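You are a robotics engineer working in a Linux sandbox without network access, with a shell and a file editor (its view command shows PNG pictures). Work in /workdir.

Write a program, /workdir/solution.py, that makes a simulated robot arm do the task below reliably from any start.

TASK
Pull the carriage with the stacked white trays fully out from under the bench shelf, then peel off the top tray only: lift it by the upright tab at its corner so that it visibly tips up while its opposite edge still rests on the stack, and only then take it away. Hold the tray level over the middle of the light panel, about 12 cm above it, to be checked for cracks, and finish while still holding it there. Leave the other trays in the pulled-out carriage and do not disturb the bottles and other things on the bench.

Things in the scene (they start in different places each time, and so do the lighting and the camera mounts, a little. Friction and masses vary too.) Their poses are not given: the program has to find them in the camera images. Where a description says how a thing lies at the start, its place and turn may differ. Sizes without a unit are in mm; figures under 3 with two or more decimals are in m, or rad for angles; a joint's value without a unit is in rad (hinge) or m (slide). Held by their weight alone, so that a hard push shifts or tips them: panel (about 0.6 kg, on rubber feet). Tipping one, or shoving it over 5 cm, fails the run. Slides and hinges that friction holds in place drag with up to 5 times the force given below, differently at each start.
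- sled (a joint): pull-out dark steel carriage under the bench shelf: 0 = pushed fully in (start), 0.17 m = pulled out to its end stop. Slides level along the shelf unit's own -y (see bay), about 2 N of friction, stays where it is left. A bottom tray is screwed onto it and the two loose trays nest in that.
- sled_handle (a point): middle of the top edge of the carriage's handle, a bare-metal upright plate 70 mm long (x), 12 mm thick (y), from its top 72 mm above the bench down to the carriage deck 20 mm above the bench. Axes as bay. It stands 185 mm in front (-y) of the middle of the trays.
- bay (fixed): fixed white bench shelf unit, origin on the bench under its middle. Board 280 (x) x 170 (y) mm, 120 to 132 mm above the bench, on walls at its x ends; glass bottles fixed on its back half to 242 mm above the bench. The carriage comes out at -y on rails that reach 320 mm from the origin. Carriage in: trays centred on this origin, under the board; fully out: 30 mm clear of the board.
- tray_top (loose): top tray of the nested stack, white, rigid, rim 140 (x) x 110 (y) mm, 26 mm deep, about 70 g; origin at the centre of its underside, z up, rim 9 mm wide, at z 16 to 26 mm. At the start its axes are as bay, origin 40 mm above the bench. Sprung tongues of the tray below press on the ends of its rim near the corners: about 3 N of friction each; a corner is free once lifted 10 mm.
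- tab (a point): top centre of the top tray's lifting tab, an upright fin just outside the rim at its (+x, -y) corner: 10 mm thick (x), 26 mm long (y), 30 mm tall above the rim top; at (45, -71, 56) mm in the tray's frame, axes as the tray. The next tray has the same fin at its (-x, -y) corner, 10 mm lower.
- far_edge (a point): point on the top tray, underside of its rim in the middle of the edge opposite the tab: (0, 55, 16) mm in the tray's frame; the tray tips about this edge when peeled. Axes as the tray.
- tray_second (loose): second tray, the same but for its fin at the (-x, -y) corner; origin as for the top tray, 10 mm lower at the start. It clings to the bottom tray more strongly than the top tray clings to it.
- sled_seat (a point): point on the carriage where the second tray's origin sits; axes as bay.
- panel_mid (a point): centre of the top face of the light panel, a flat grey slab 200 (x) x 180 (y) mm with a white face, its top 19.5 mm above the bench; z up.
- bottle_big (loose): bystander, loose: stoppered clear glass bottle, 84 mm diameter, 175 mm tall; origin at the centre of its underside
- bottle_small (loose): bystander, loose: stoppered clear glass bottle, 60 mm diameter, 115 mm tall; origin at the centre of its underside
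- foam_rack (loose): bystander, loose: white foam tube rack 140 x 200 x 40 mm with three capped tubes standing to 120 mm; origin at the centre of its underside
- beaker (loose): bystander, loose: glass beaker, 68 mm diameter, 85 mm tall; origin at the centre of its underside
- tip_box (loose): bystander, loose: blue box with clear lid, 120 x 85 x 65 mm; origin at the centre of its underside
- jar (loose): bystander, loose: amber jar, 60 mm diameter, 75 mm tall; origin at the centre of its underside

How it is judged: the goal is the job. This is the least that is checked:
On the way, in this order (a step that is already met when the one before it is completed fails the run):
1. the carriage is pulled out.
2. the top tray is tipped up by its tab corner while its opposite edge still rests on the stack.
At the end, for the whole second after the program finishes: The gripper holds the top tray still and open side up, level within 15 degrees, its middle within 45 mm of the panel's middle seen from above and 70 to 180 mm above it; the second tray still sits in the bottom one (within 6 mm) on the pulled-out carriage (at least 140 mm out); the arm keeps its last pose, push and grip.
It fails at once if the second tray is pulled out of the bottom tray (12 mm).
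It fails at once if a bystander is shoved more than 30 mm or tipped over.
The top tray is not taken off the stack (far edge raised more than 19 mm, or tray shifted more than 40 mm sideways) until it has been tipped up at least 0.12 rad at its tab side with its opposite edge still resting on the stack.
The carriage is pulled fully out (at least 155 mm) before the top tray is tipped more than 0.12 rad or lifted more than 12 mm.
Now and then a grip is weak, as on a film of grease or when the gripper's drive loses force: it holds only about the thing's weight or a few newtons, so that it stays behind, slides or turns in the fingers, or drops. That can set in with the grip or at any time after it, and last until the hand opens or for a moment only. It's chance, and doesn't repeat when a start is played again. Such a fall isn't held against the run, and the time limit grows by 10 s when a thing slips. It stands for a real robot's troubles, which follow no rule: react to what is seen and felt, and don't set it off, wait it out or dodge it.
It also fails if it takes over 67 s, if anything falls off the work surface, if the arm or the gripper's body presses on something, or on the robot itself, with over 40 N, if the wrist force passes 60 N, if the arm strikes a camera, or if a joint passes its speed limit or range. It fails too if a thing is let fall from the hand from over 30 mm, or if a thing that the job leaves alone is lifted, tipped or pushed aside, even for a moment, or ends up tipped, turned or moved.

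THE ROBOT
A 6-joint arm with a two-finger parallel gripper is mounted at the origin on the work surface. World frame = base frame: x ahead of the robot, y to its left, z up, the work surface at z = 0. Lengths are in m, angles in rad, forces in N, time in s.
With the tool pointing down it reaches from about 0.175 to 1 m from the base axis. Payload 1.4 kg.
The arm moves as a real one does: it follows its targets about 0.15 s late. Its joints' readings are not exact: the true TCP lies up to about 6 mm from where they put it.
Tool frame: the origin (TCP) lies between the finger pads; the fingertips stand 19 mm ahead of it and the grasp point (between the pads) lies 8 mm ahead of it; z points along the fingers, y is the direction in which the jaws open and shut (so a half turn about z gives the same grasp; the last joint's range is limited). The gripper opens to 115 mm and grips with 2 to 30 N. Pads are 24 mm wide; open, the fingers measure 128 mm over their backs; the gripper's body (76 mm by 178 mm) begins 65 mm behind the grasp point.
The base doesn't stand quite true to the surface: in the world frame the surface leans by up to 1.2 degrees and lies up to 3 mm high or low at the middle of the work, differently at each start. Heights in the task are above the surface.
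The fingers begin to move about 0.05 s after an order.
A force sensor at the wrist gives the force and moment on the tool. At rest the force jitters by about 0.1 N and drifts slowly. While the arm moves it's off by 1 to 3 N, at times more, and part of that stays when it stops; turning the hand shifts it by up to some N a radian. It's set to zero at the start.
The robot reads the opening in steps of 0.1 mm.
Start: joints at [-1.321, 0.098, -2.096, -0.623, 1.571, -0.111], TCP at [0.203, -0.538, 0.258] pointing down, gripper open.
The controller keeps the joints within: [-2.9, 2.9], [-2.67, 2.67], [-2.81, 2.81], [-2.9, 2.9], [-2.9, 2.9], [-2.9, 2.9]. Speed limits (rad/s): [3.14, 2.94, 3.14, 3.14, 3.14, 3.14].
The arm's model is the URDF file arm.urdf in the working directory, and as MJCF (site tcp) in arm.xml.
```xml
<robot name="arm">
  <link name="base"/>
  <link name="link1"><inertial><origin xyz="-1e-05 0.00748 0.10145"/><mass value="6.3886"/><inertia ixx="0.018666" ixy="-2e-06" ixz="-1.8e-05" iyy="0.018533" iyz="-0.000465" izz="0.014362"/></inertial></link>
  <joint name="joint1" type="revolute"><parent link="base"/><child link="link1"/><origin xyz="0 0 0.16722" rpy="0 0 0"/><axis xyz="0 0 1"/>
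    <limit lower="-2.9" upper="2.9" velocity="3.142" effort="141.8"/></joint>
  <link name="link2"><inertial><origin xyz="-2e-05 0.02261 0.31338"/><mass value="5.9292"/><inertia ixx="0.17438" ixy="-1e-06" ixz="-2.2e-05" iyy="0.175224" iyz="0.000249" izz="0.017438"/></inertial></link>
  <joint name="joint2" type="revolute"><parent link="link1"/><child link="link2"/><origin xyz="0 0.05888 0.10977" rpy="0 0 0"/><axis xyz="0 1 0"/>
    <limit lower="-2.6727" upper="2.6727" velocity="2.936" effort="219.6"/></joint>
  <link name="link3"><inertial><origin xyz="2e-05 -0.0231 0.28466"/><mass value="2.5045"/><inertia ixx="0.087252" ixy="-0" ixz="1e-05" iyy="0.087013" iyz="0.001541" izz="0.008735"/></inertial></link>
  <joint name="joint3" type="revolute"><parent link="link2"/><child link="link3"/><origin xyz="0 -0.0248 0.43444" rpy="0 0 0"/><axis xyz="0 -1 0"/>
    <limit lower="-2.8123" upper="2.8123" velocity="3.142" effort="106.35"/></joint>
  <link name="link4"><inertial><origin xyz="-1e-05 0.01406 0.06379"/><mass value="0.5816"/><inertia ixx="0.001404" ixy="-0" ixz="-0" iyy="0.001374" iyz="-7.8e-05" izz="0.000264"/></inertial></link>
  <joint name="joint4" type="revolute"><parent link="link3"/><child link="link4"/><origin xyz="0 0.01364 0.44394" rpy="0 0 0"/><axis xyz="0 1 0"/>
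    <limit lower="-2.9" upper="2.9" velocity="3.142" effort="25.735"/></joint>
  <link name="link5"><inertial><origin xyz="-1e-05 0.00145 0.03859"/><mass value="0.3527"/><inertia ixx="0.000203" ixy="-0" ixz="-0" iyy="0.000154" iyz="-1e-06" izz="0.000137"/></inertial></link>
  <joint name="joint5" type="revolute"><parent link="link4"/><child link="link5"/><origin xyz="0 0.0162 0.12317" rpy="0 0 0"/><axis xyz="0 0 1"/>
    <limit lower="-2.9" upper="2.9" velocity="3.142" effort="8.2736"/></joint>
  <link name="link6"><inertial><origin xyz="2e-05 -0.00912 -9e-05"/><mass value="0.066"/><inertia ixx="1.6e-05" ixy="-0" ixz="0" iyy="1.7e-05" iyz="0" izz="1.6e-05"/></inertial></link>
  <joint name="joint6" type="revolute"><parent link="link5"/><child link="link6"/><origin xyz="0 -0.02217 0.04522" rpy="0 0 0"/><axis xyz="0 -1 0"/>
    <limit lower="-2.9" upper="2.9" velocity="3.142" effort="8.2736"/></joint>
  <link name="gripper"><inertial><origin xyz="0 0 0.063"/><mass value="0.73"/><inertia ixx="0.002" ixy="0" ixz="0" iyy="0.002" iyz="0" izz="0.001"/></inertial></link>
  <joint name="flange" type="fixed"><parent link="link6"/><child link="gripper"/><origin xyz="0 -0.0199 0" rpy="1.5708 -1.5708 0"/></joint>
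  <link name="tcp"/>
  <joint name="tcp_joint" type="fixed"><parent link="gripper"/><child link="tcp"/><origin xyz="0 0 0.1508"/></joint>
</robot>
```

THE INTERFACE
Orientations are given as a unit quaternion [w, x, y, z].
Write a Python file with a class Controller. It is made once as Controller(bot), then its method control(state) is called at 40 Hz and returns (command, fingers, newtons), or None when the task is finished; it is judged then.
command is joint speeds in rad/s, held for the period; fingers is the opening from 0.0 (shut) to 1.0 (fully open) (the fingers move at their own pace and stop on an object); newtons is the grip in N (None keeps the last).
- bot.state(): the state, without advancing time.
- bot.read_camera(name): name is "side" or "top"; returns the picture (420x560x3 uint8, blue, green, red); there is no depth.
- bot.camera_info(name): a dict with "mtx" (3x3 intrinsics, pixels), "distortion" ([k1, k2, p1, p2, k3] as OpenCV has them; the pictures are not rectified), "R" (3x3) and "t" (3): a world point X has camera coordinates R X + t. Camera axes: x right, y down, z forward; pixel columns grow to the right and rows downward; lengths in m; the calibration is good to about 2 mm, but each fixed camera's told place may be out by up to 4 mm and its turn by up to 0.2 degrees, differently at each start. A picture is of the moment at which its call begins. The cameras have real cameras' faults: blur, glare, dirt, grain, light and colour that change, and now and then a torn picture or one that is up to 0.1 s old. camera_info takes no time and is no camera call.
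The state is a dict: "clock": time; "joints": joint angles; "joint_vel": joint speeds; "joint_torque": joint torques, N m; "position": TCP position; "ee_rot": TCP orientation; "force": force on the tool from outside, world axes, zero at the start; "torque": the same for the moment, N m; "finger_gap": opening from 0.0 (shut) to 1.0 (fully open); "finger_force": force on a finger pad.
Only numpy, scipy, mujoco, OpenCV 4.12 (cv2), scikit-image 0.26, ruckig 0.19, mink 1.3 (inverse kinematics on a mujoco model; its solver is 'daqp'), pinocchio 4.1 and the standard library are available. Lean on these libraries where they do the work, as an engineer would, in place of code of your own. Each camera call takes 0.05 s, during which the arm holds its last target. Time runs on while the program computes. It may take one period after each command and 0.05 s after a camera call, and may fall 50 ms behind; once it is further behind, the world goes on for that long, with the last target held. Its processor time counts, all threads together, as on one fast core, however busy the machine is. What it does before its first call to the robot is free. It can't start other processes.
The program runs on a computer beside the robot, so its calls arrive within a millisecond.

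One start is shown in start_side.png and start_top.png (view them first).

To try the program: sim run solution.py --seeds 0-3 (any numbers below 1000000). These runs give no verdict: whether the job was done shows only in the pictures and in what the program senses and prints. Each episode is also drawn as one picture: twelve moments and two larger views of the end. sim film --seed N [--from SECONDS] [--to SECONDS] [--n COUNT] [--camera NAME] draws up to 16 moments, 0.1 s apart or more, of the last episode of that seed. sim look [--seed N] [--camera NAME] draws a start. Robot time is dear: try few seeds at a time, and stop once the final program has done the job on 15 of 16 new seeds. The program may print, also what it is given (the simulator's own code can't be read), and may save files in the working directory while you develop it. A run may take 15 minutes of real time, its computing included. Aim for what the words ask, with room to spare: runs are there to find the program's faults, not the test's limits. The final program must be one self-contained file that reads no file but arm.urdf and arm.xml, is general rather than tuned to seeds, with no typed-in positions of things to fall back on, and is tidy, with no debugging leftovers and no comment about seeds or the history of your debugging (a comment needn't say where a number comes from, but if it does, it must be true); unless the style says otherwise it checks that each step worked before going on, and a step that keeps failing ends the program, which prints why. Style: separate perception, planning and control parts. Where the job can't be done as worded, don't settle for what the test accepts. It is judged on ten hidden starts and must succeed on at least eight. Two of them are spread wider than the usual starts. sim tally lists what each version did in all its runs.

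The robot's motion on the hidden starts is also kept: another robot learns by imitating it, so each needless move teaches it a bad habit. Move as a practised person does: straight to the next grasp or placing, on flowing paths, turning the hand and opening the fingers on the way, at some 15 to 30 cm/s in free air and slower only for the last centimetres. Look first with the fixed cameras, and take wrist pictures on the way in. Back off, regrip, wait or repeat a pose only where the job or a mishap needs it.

View /workdir/start_side.png

View /workdir/start_top.png

```bash
cd /workdir; ls -la; cat arm.xml; sim --help; nproc
```

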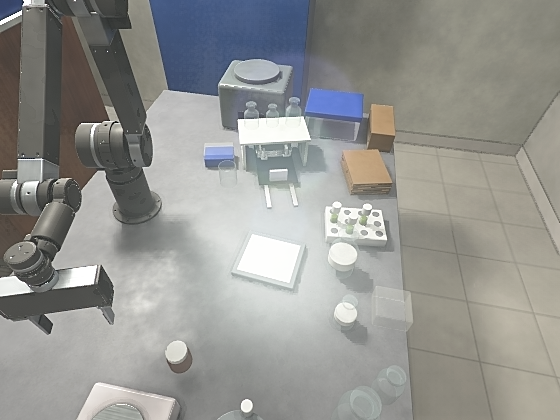

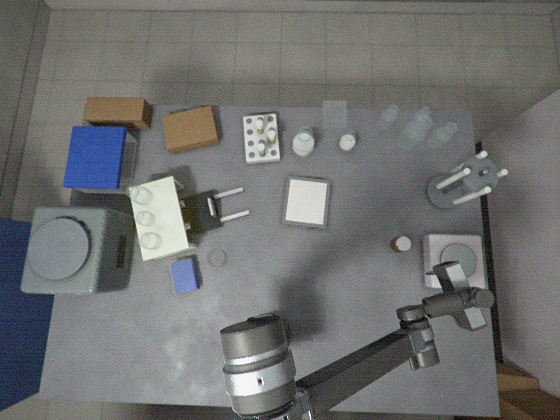

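```text
total 772
drwxr-xr-x  3 agent agent   4096 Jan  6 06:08 .
drwxr-xr-x 23 root  root    4096 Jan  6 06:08 ..
-rw-r--r--  1 agent agent   3050 Jan  1  1970 arm.urdf
-rw-r--r--  1 agent agent   2087 Jan  1  1970 arm.xml
drwxr-xr-x  2 agent agent   4096 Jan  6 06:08 pics
-rw-r--r--  1 agent agent 284804 Jan  1  1970 start_side.png
-rw-r--r--  1 agent agent 481249 Jan  1  1970 start_top.png
<mujoco model="arm">
  <compiler angle="radian" eulerseq="XYZ"/>
  <worldbody>
    <body name="link1" pos="0 0 0.16722" euler="0 0 0">
      <joint name="joint1" axis="0 0 1" range="-2.9 2.9" armature="4.1"/>
      <inertial pos="-1e-05 0.00748 0.10145" mass="6.3886" fullinertia="0.018666 0.018533 0.014362 -2e-06 -1.8e-05 -0.000465"/>
      <body name="link2" pos="0 0.05888 0.10977" euler="0 0 0">
        <joint name="joint2" axis="0 1 0" range="-2.6727 2.6727" armature="10.9"/>
        <inertial pos="-2e-05 0.02261 0.31338" mass="5.9292" fullinertia="0.17438 0.175224 0.017438 -1e-06 -2.2e-05 0.000249"/>
        <body name="link3" pos="0 -0.0248 0.43444" euler="0 0 0">
          <joint name="joint3" axis="0 -1 0" range="-2.8123 2.8123" armature="3.72"/>
          <inertial pos="2e-05 -0.0231 0.28466" mass="2.5045" fullinertia="0.087252 0.087013 0.008735 -0 1e-05 0.001541"/>
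          <body name="link4" pos="0 0.01364 0.44394" euler="0 0 0">
            <joint name="joint4" axis="0 1 0" range="-2.9 2.9" armature="0.237"/>
            <inertial pos="-1e-05 0.01406 0.06379" mass="0.5816" fullinertia="0.001404 0.001374 0.000264 -0 -0 -7.8e-05"/>
            <body name="link5" pos="0 0.0162 0.12317" euler="0 0 0">
              <joint name="joint5" axis="0 0 1" range="-2.9 2.9" armature="0.0234"/>
              <inertial pos="-1e-05 0.00145 0.03859" mass="0.3527" fullinertia="0.000203 0.000154 0.000137 -0 -0 -1e-06"/>
              <body name="link6" pos="0 -0.02217 0.04522" euler="0 0 0">
                <joint name="joint6" axis="0 -1 0" range="-2.9 2.9" armature="0.0195"/>
                <inertial pos="2e-05 -0.00912 -9e-05" mass="0.066" fullinertia="1.6e-05 1.7e-05 1.6e-05 -0 0 0"/>
                <body name="gripper" pos="0 -0.0199 0" euler="1.5708 -1.5708 0">
                  <inertial pos="0 0 0.063" mass="0.73" diaginertia="0.002 0.002 0.001"/>
                  <site name="tcp" pos="0 0 0.1508"/>
                </body>
              </body>
            </body>
          </body>
        </body>
      </body>
    </body>
  </worldbody>
</mujoco>usage: sim [-h] {run,look,film,tally} ...

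positional arguments:
  {run,look,film,tally}

options:
  -h, --help            show this help message and exit
4
```

```bash
cd /workdir; sim run --help; sim look --help; sim film --help; ls pics; mkdir -p dev/data; cat > dev/grab.py <<'E'
import numpy as np, pickle, time, os
class Controller:
    def __init__(s,bot):
        s.bot=bot
    def control(s,st):
        b=s.bot
        d={'info':{c:b.camera_info(c) for c in('side','top')},'st':st,'side':[],'top':[]}
        for i in range(4):
            for c in('side','top'): d[c].append(b.read_camera(c))
        n=len(os.listdir('/workdir/dev/data'))
        pickle.dump(d,open('/workdir/dev/data/g%02d.pkl'%n,'wb'))
        print(n,d['info'],st, b.state()['clock'])
        return None
E
time sim run dev/grab.py --seeds 0-1
```

```text
usage: sim run [-h] [--seeds SEEDS] [--film] program

positional arguments:
  program

options:
  -h, --help     show this help message and exit
  --seeds SEEDS
  --film
usage: sim look [-h] [--seed SEED] [--camera CAMERA]

options:
  -h, --help       show this help message and exit
  --seed SEED
  --camera CAMERA
usage: sim film [-h] [--seed SEED] [--from START] [--to STOP] [--n N]
                [--camera CAMERA]

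options:
  -h, --help       show this help message and exit
  --seed SEED
  --from START
  --to STOP
  --n N
  --camera CAMERA
seed 0: ran (1.7 s)
  peaks (forces smoothed over 0.04 s; joint_speed as a share of its limit): {'wrist_N': 0.03, 'joint_speed': 0.0}
  printed:
    0 {'side': {'mtx': array([[350.0875,   0.    , 271.45  ],
           [  0.    , 350.0875, 217.1125],
           [  0.    ,   0.    ,   1.    ]]), 'distortion': array([0.028, 0.   , 0.   , 0.   , 0.   ]), 'R': array([[ 0.98378583,  0.17914527,  0.00850927],
           [ 0.13604115, -0.7144783 , -0.68630428],
           [-0.11686848,  0.67633404, -0.72726475]]), 't': array([-0.48954604, -0.05439571,  1.29989626])}, 'top': {'mtx': array([[320.55625,   0.     , 281.67   ],
           [  0.     , 320.6525 , 203.83875],
           [  0.     ,   0.     ,   1.     ]]), 'distortion': array([-0.0326 ,  0.03686, -0.00016, -0.00024, -0.01284]), 'R': array([[-0.00586749, -0.99993829, -0.00943321],
           [-0.98077816,  0.00759445, -0.19497825],
           [ 0.19503786,  0.00810785, -0.9807622 ]]), 't': array([-0.06044187,  0.51328409,  1.19244869])}} {'clock': 0.0, 'joints': array([-1.32141721,  0.09856254, -2.09568425, -0.62241112,  1.57080359,
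           -0.11145392]), 'joint_vel': array([ 0.00128121, -0.00080416, -0.00254992, -0.00073757, -0.00265172,
           -0.00054213]), 'joint_torque': array([-8.63408022e-02, -1.72491237e+01,  1.53516418e+01, -2.31583194e+00,
           -1.21404750e-02,  1.07673906e-02]), 'position': array([ 0.2029572 , -0.53791018,  0.25708669]), 'ee_rot': array([-3.44005198e-04,  8.22512424e-01, -5.68746905e-01, -3.89526224e-04]), 'force': array([0., 0., 0.]), 'torque': array([-5.36676866e-05, -7.55121496e-04,  4.56780846e-04]), 'finger_force': 0.0, 'finger_gap': 1.0002432667245873} 0.4
seed 1: ran (1.7 s)
  peaks (forces smoothed over 0.04 s; joint_speed as a share of its limit): {'wrist_N': 0.02, 'joint_speed': 0.0}
  printed:
    1 {'side': {'mtx': array([[350.0875,   0.    , 271.45  ],
           [  0.    , 350.0875, 217.1125],
           [  0.    ,   0.    ,   1.    ]]), 'distortion': array([0.028, 0.   , 0.   , 0.   , 0.   ]), 'R': array([[ 0.98742888,  0.15398789, -0.03566416],
           [ 0.0904659 , -0.73559077, -0.67135843],
           [-0.1296153 ,  0.65969231, -0.74027423]]), 't': array([-0.49022902, -0.02637562,  1.30463119])}, 'top': {'mtx': array([[320.55625,   0.     , 281.67   ],
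           [  0.     , 320.6525 , 203.83875],
           [  0.     ,   0.     ,   1.     ]]), 'distortion': array([-0.0326 ,  0.03686, -0.00016, -0.00024, -0.01284]), 'R': array([[-0.04049884, -0.99916041, -0.00619083],
           [-0.98162351,  0.04094286, -0.1863839 ],
           [ 0.18648089, -0.00147127, -0.98245749]]), 't': array([-0.02940563,  0.51428064,  1.21852055])}} {'clock': 0.0, 'joints': array([-1.32140419,  0.09859183, -2.09715519, -0.62245497,  1.57080392,
           -0.11138765]), 'joint_vel': array([-4.76587707e-04,  4.86690582e-04, -2.26310405e-03, -1.18338540e-05,
            3.64621266e-03,  2.18580412e-03]), 'joint_torque': array([  0.30283089, -17.48040755,  14.16308036,  -2.30400819,
             0.03125263,   0.02547082]), 'position': array([ 0.20280188, -0.53726996,  0.25630027]), 'ee_rot': array([-8.22298916e-04,  8.22496753e-01, -5.68768436e-01, -9.38617431e-04]), 'force': array([0., 0., 0.]), 'torque': array([0.00875229, 0.00583452, 0.00329796]), 'finger_force': 0.0, 'finger_gap': 1.0002432667245873} 0.4
2 run

real	0m16.126s
user	0m0.058s
sys	0m0.018s
```

```bash
cd /workdir; sed -i 's/print(n,d.*/print(n)/' dev/grab.py; sim run dev/grab.py --seeds 2-15 | grep -c ran; ls pics dev/data; sim look --seed 3; sim tally; python3 -c "import cv2,matplotlib"; cat > dev/mont.py <<'E'
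import pickle,cv2,numpy as np
for c in('side','top'):
    ims=[pickle.load(open('dev/data/g%02d.pkl'%i,'rb'))[c][0] for i in range(16)]
    for k in range(2):
        cv2.imwrite(f'dev/m_{c}{k}.png',np.vstack([np.hstack(ims[8*k+j*4:8*k+j*4+4]) for j in range(2)]))
E
python3 dev/mont.py
```

```text
14
dev/data:
g00.pkl
g01.pkl
g02.pkl
g03.pkl
g04.pkl
g05.pkl
g06.pkl
g07.pkl
g08.pkl
g09.pkl
g10.pkl
g11.pkl
g12.pkl
g13.pkl
g14.pkl
g15.pkl

pics:
picture: /workdir/pics/look_1.png
version 1, dev/grab.py: 2 runs, on seeds 0-1; peak wrist force 0 N, highest fall 0 mm, largest shift of a thing to be left alone 0 mm
version 2, dev/grab.py: 14 runs, on seeds 2-15; peak wrist force 0 N, highest fall 0 mm, largest shift of a thing to be left alone 0 mm
The program as it stands hasn't run.
Traceback (most recent call last):
  File "<string>", line 1, in <module>
    import cv2,matplotlib
ModuleNotFoundError: No module named 'matplotlib'
```

View /workdir/dev/m_top0.png

View /workdir/dev/m_side0.png

View /workdir/dev/m_top1.png

View /workdir/dev/m_side1.png

View /workdir/pics/look_1.png

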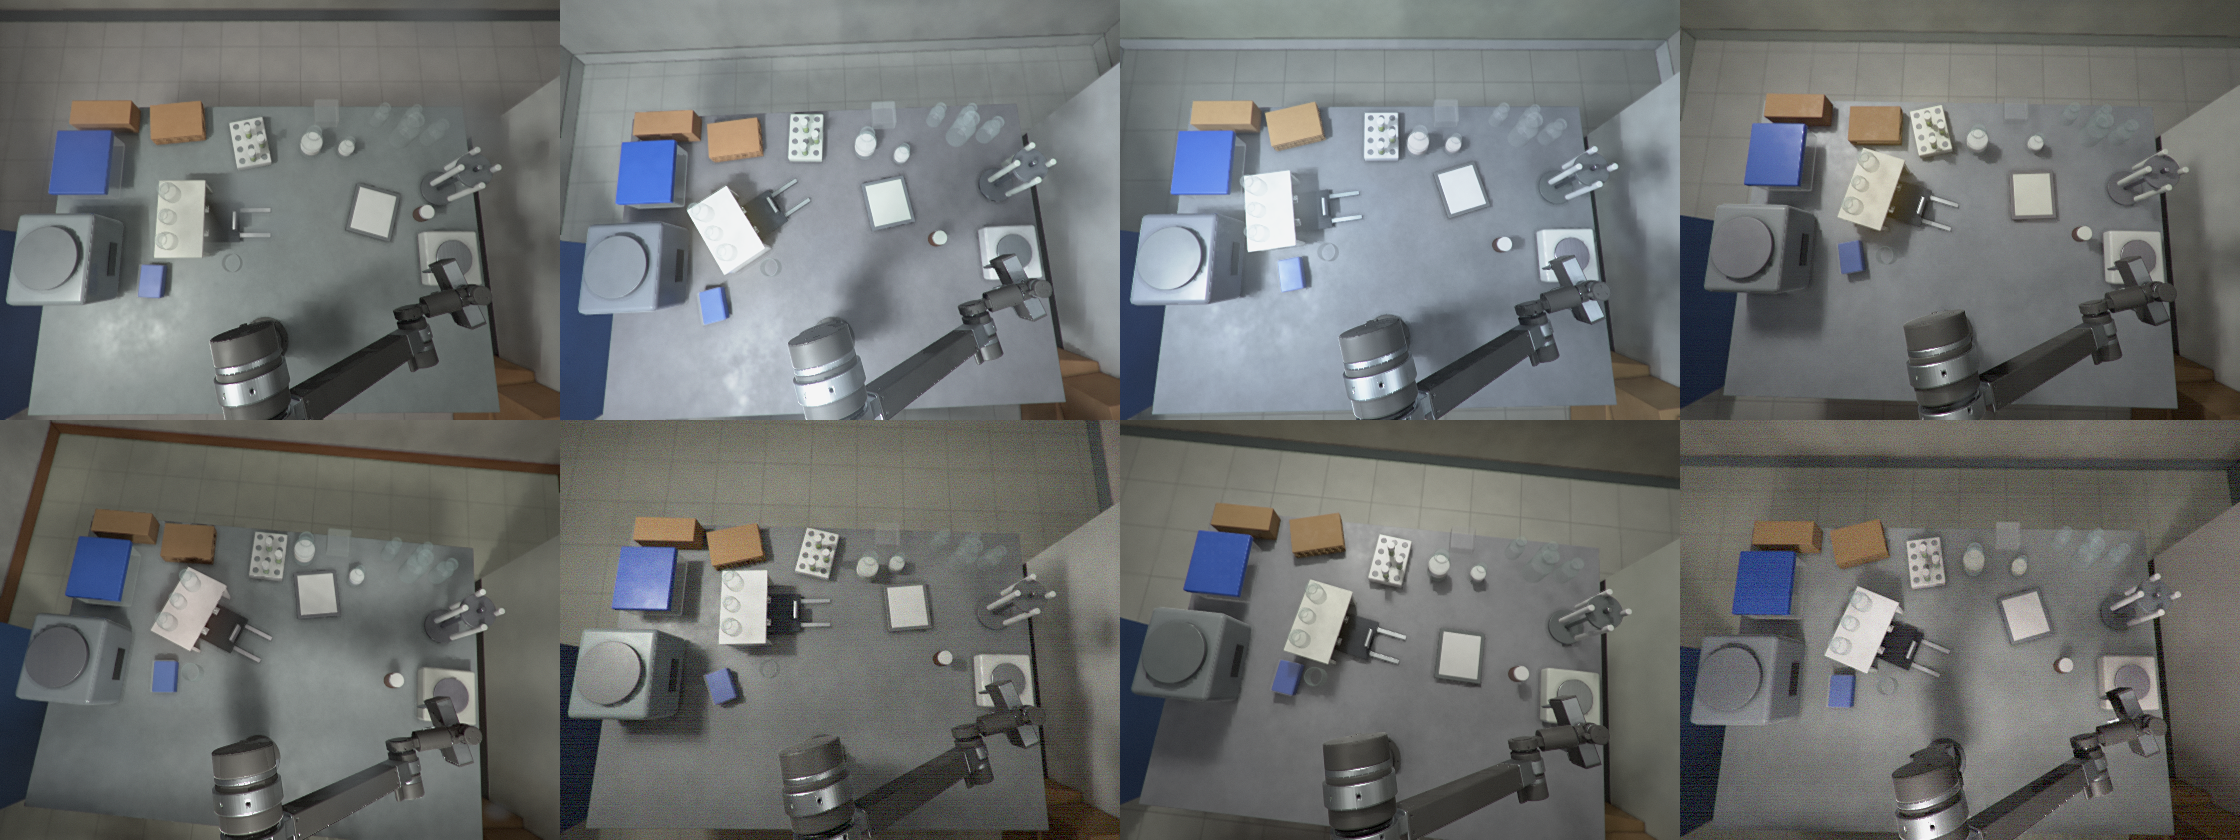

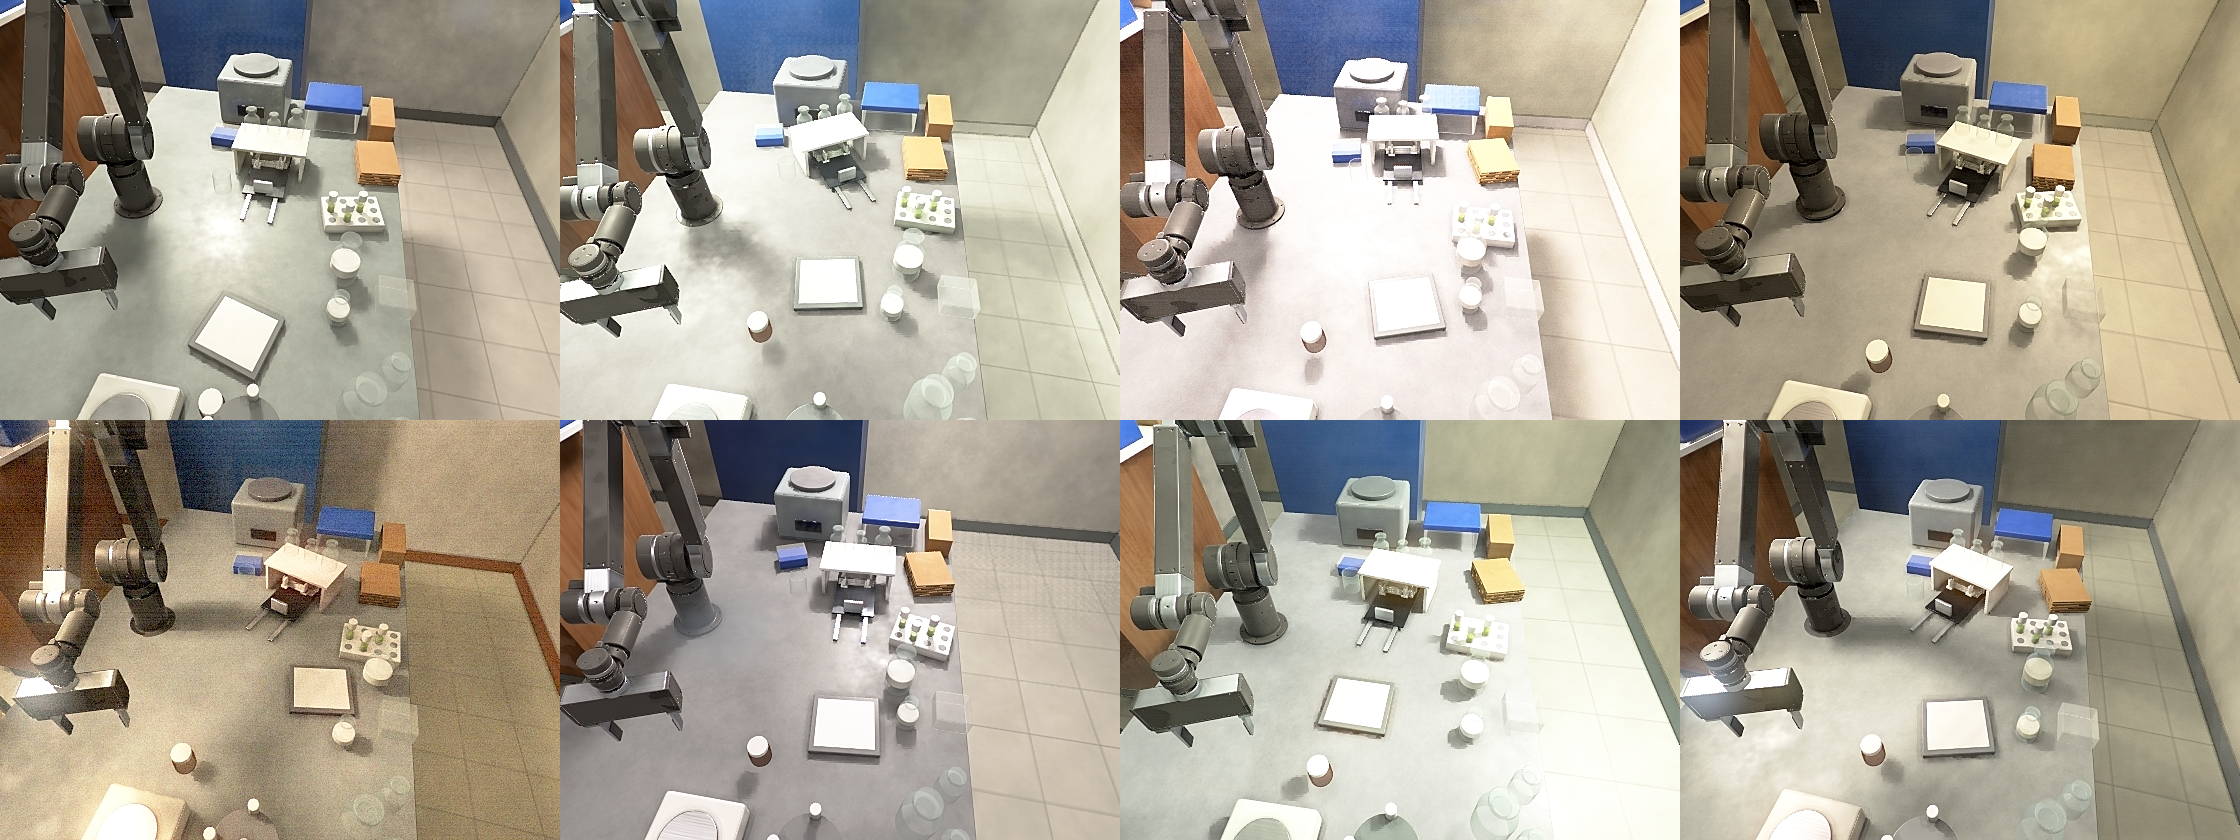

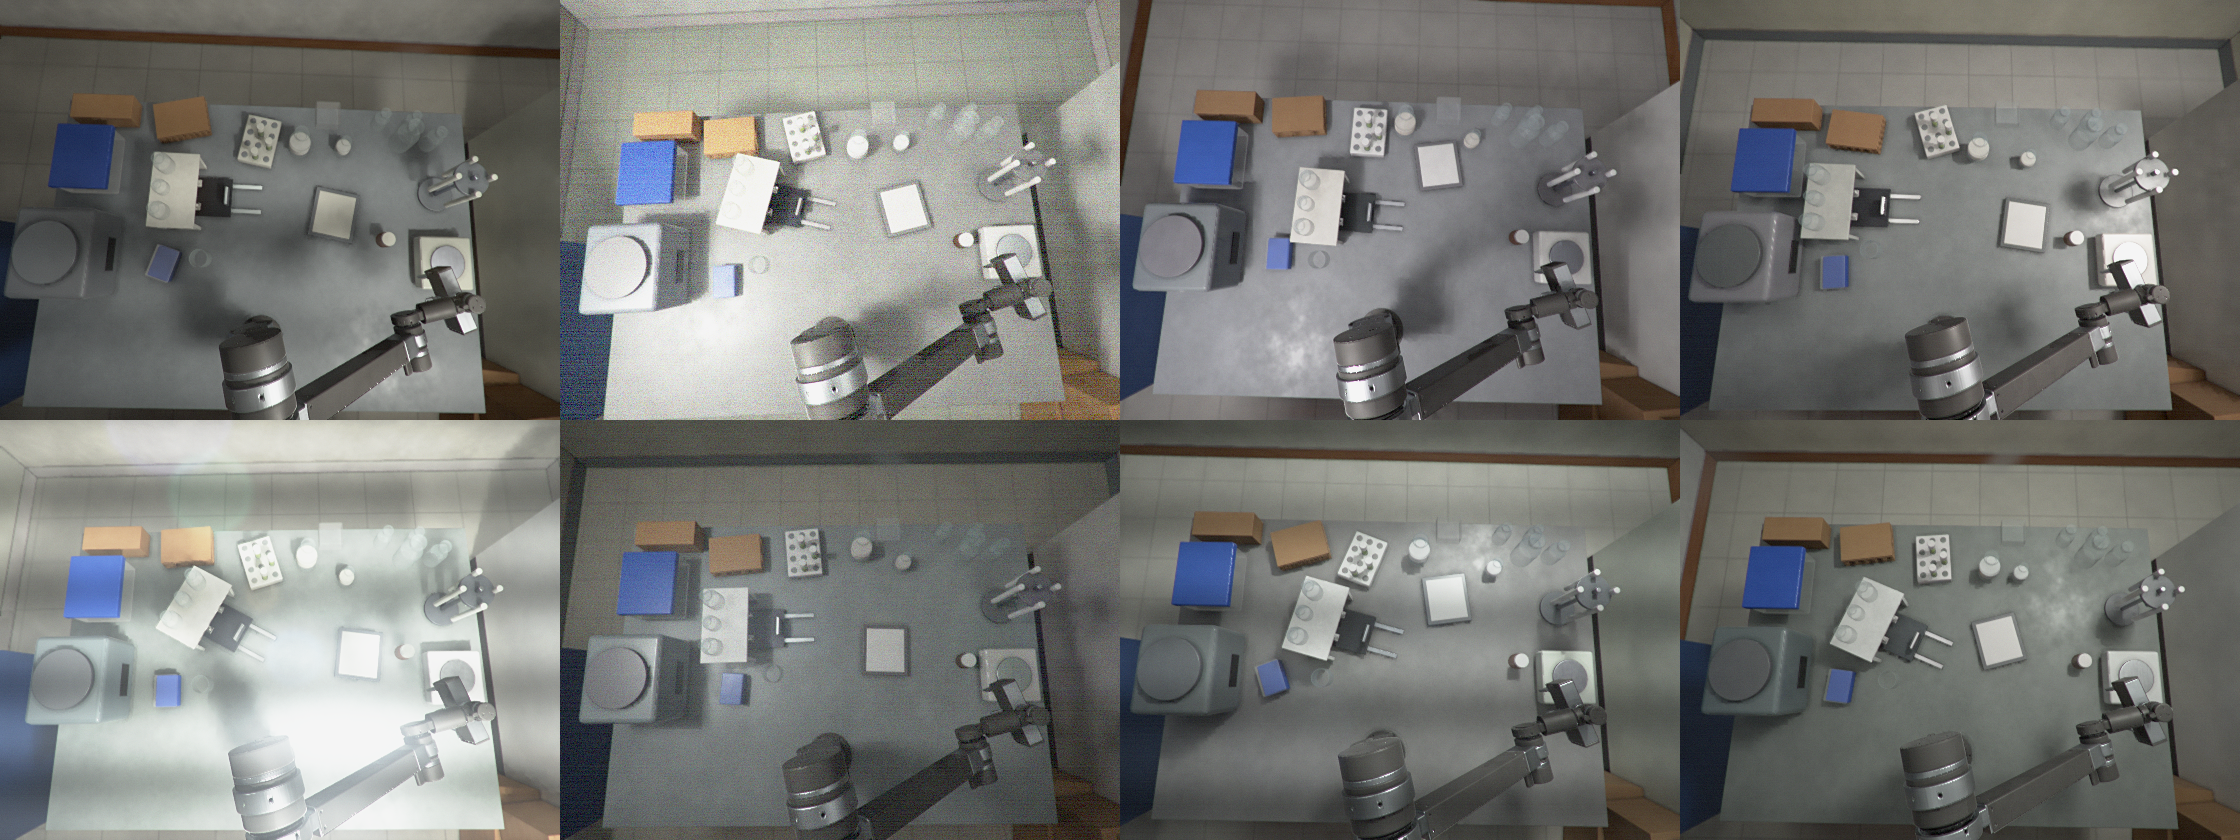

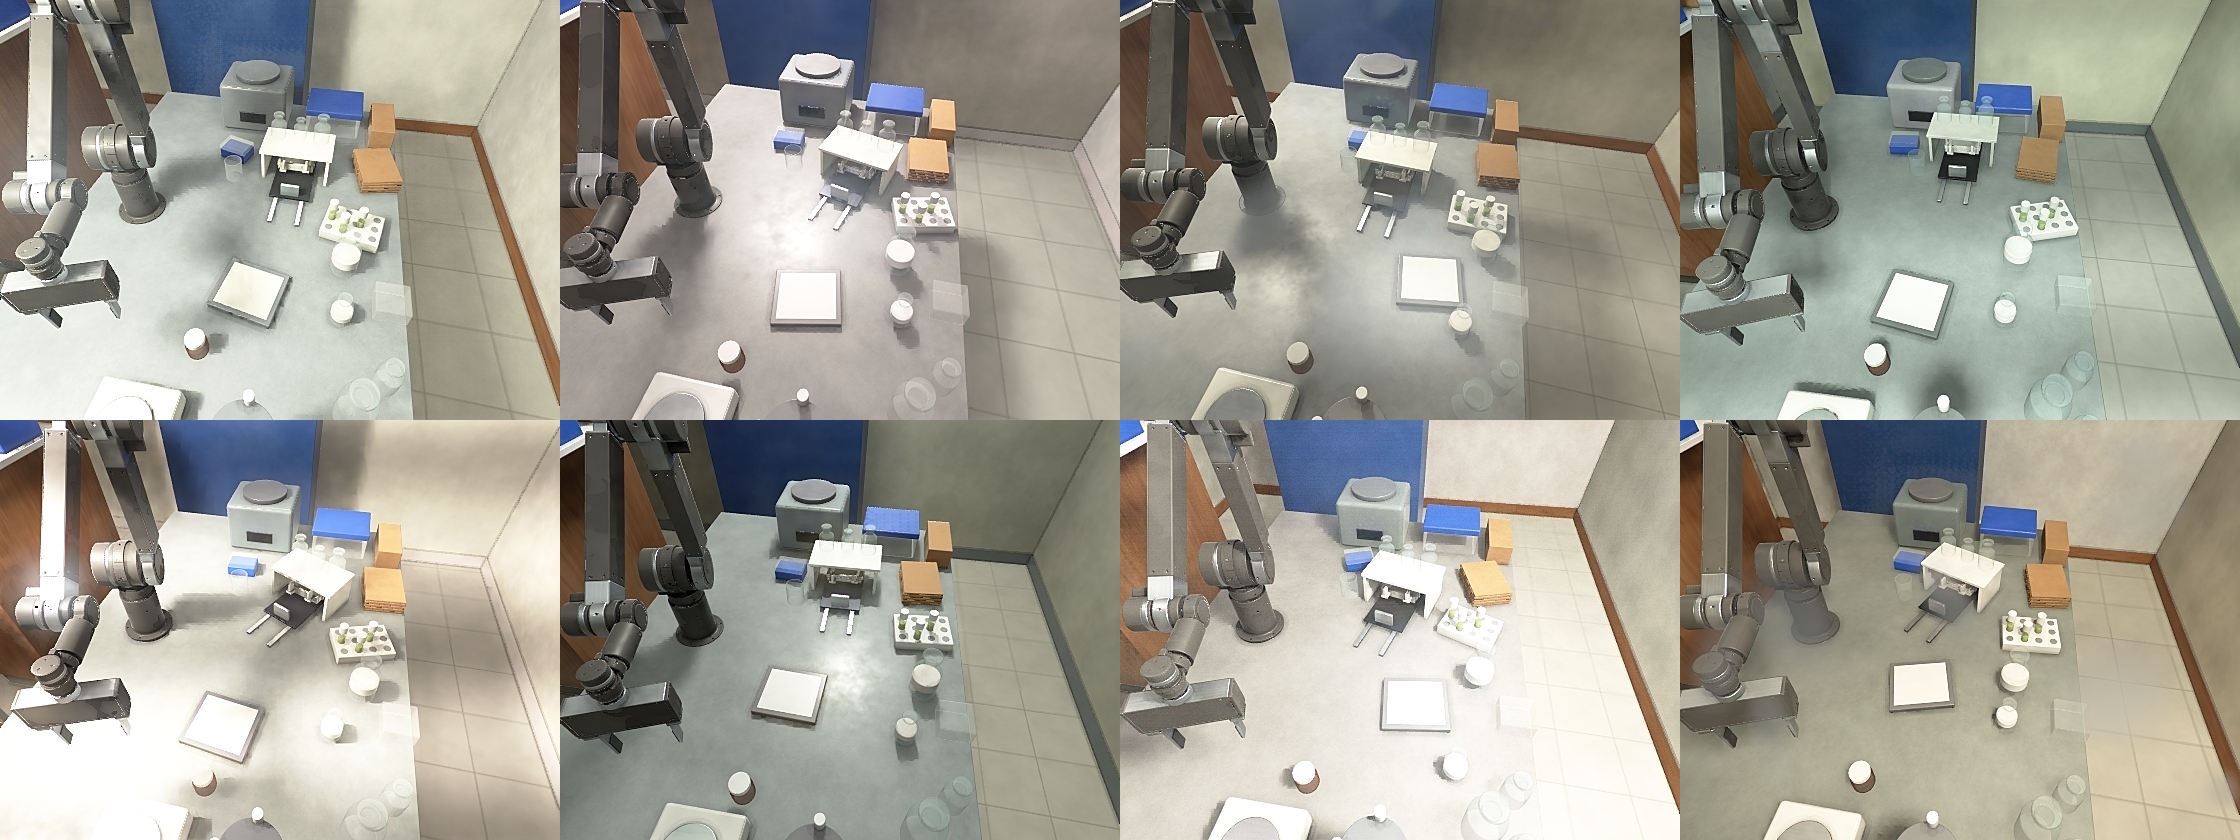

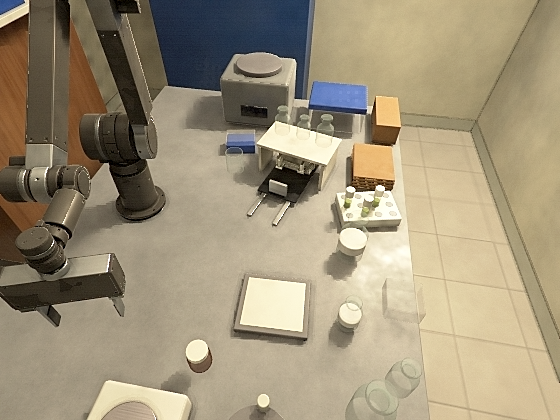

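```bash
cd /workdir; cat > dev/zoom.py <<'E'
import pickle,cv2,numpy as np
rows=[]
for i in (3,11,6):
    d=pickle.load(open('dev/data/g%02d.pkl'%i,'rb'))
    s=np.mean(d['side'],0).astype(np.uint8)[90:240,210:360]; t=np.mean(d['top'],0).astype(np.uint8)[130:280,115:295]
    rows.append(np.vstack([cv2.resize(s,(720,720),interpolation=cv2.INTER_CUBIC),cv2.resize(t,(720,600),interpolation=cv2.INTER_CUBIC)]))
cv2.imwrite('dev/z.png',np.hstack(rows))
for c in('side','top'):
    I=d['info'][c];print(-I['R'].T@I['t'])
E
python3 dev/zoom.py
```

View /workdir/dev/z.png

```text
[ 0.61392562 -0.84064435  0.927246  ]
[ 0.24040105 -0.07908857  1.27134558]
```

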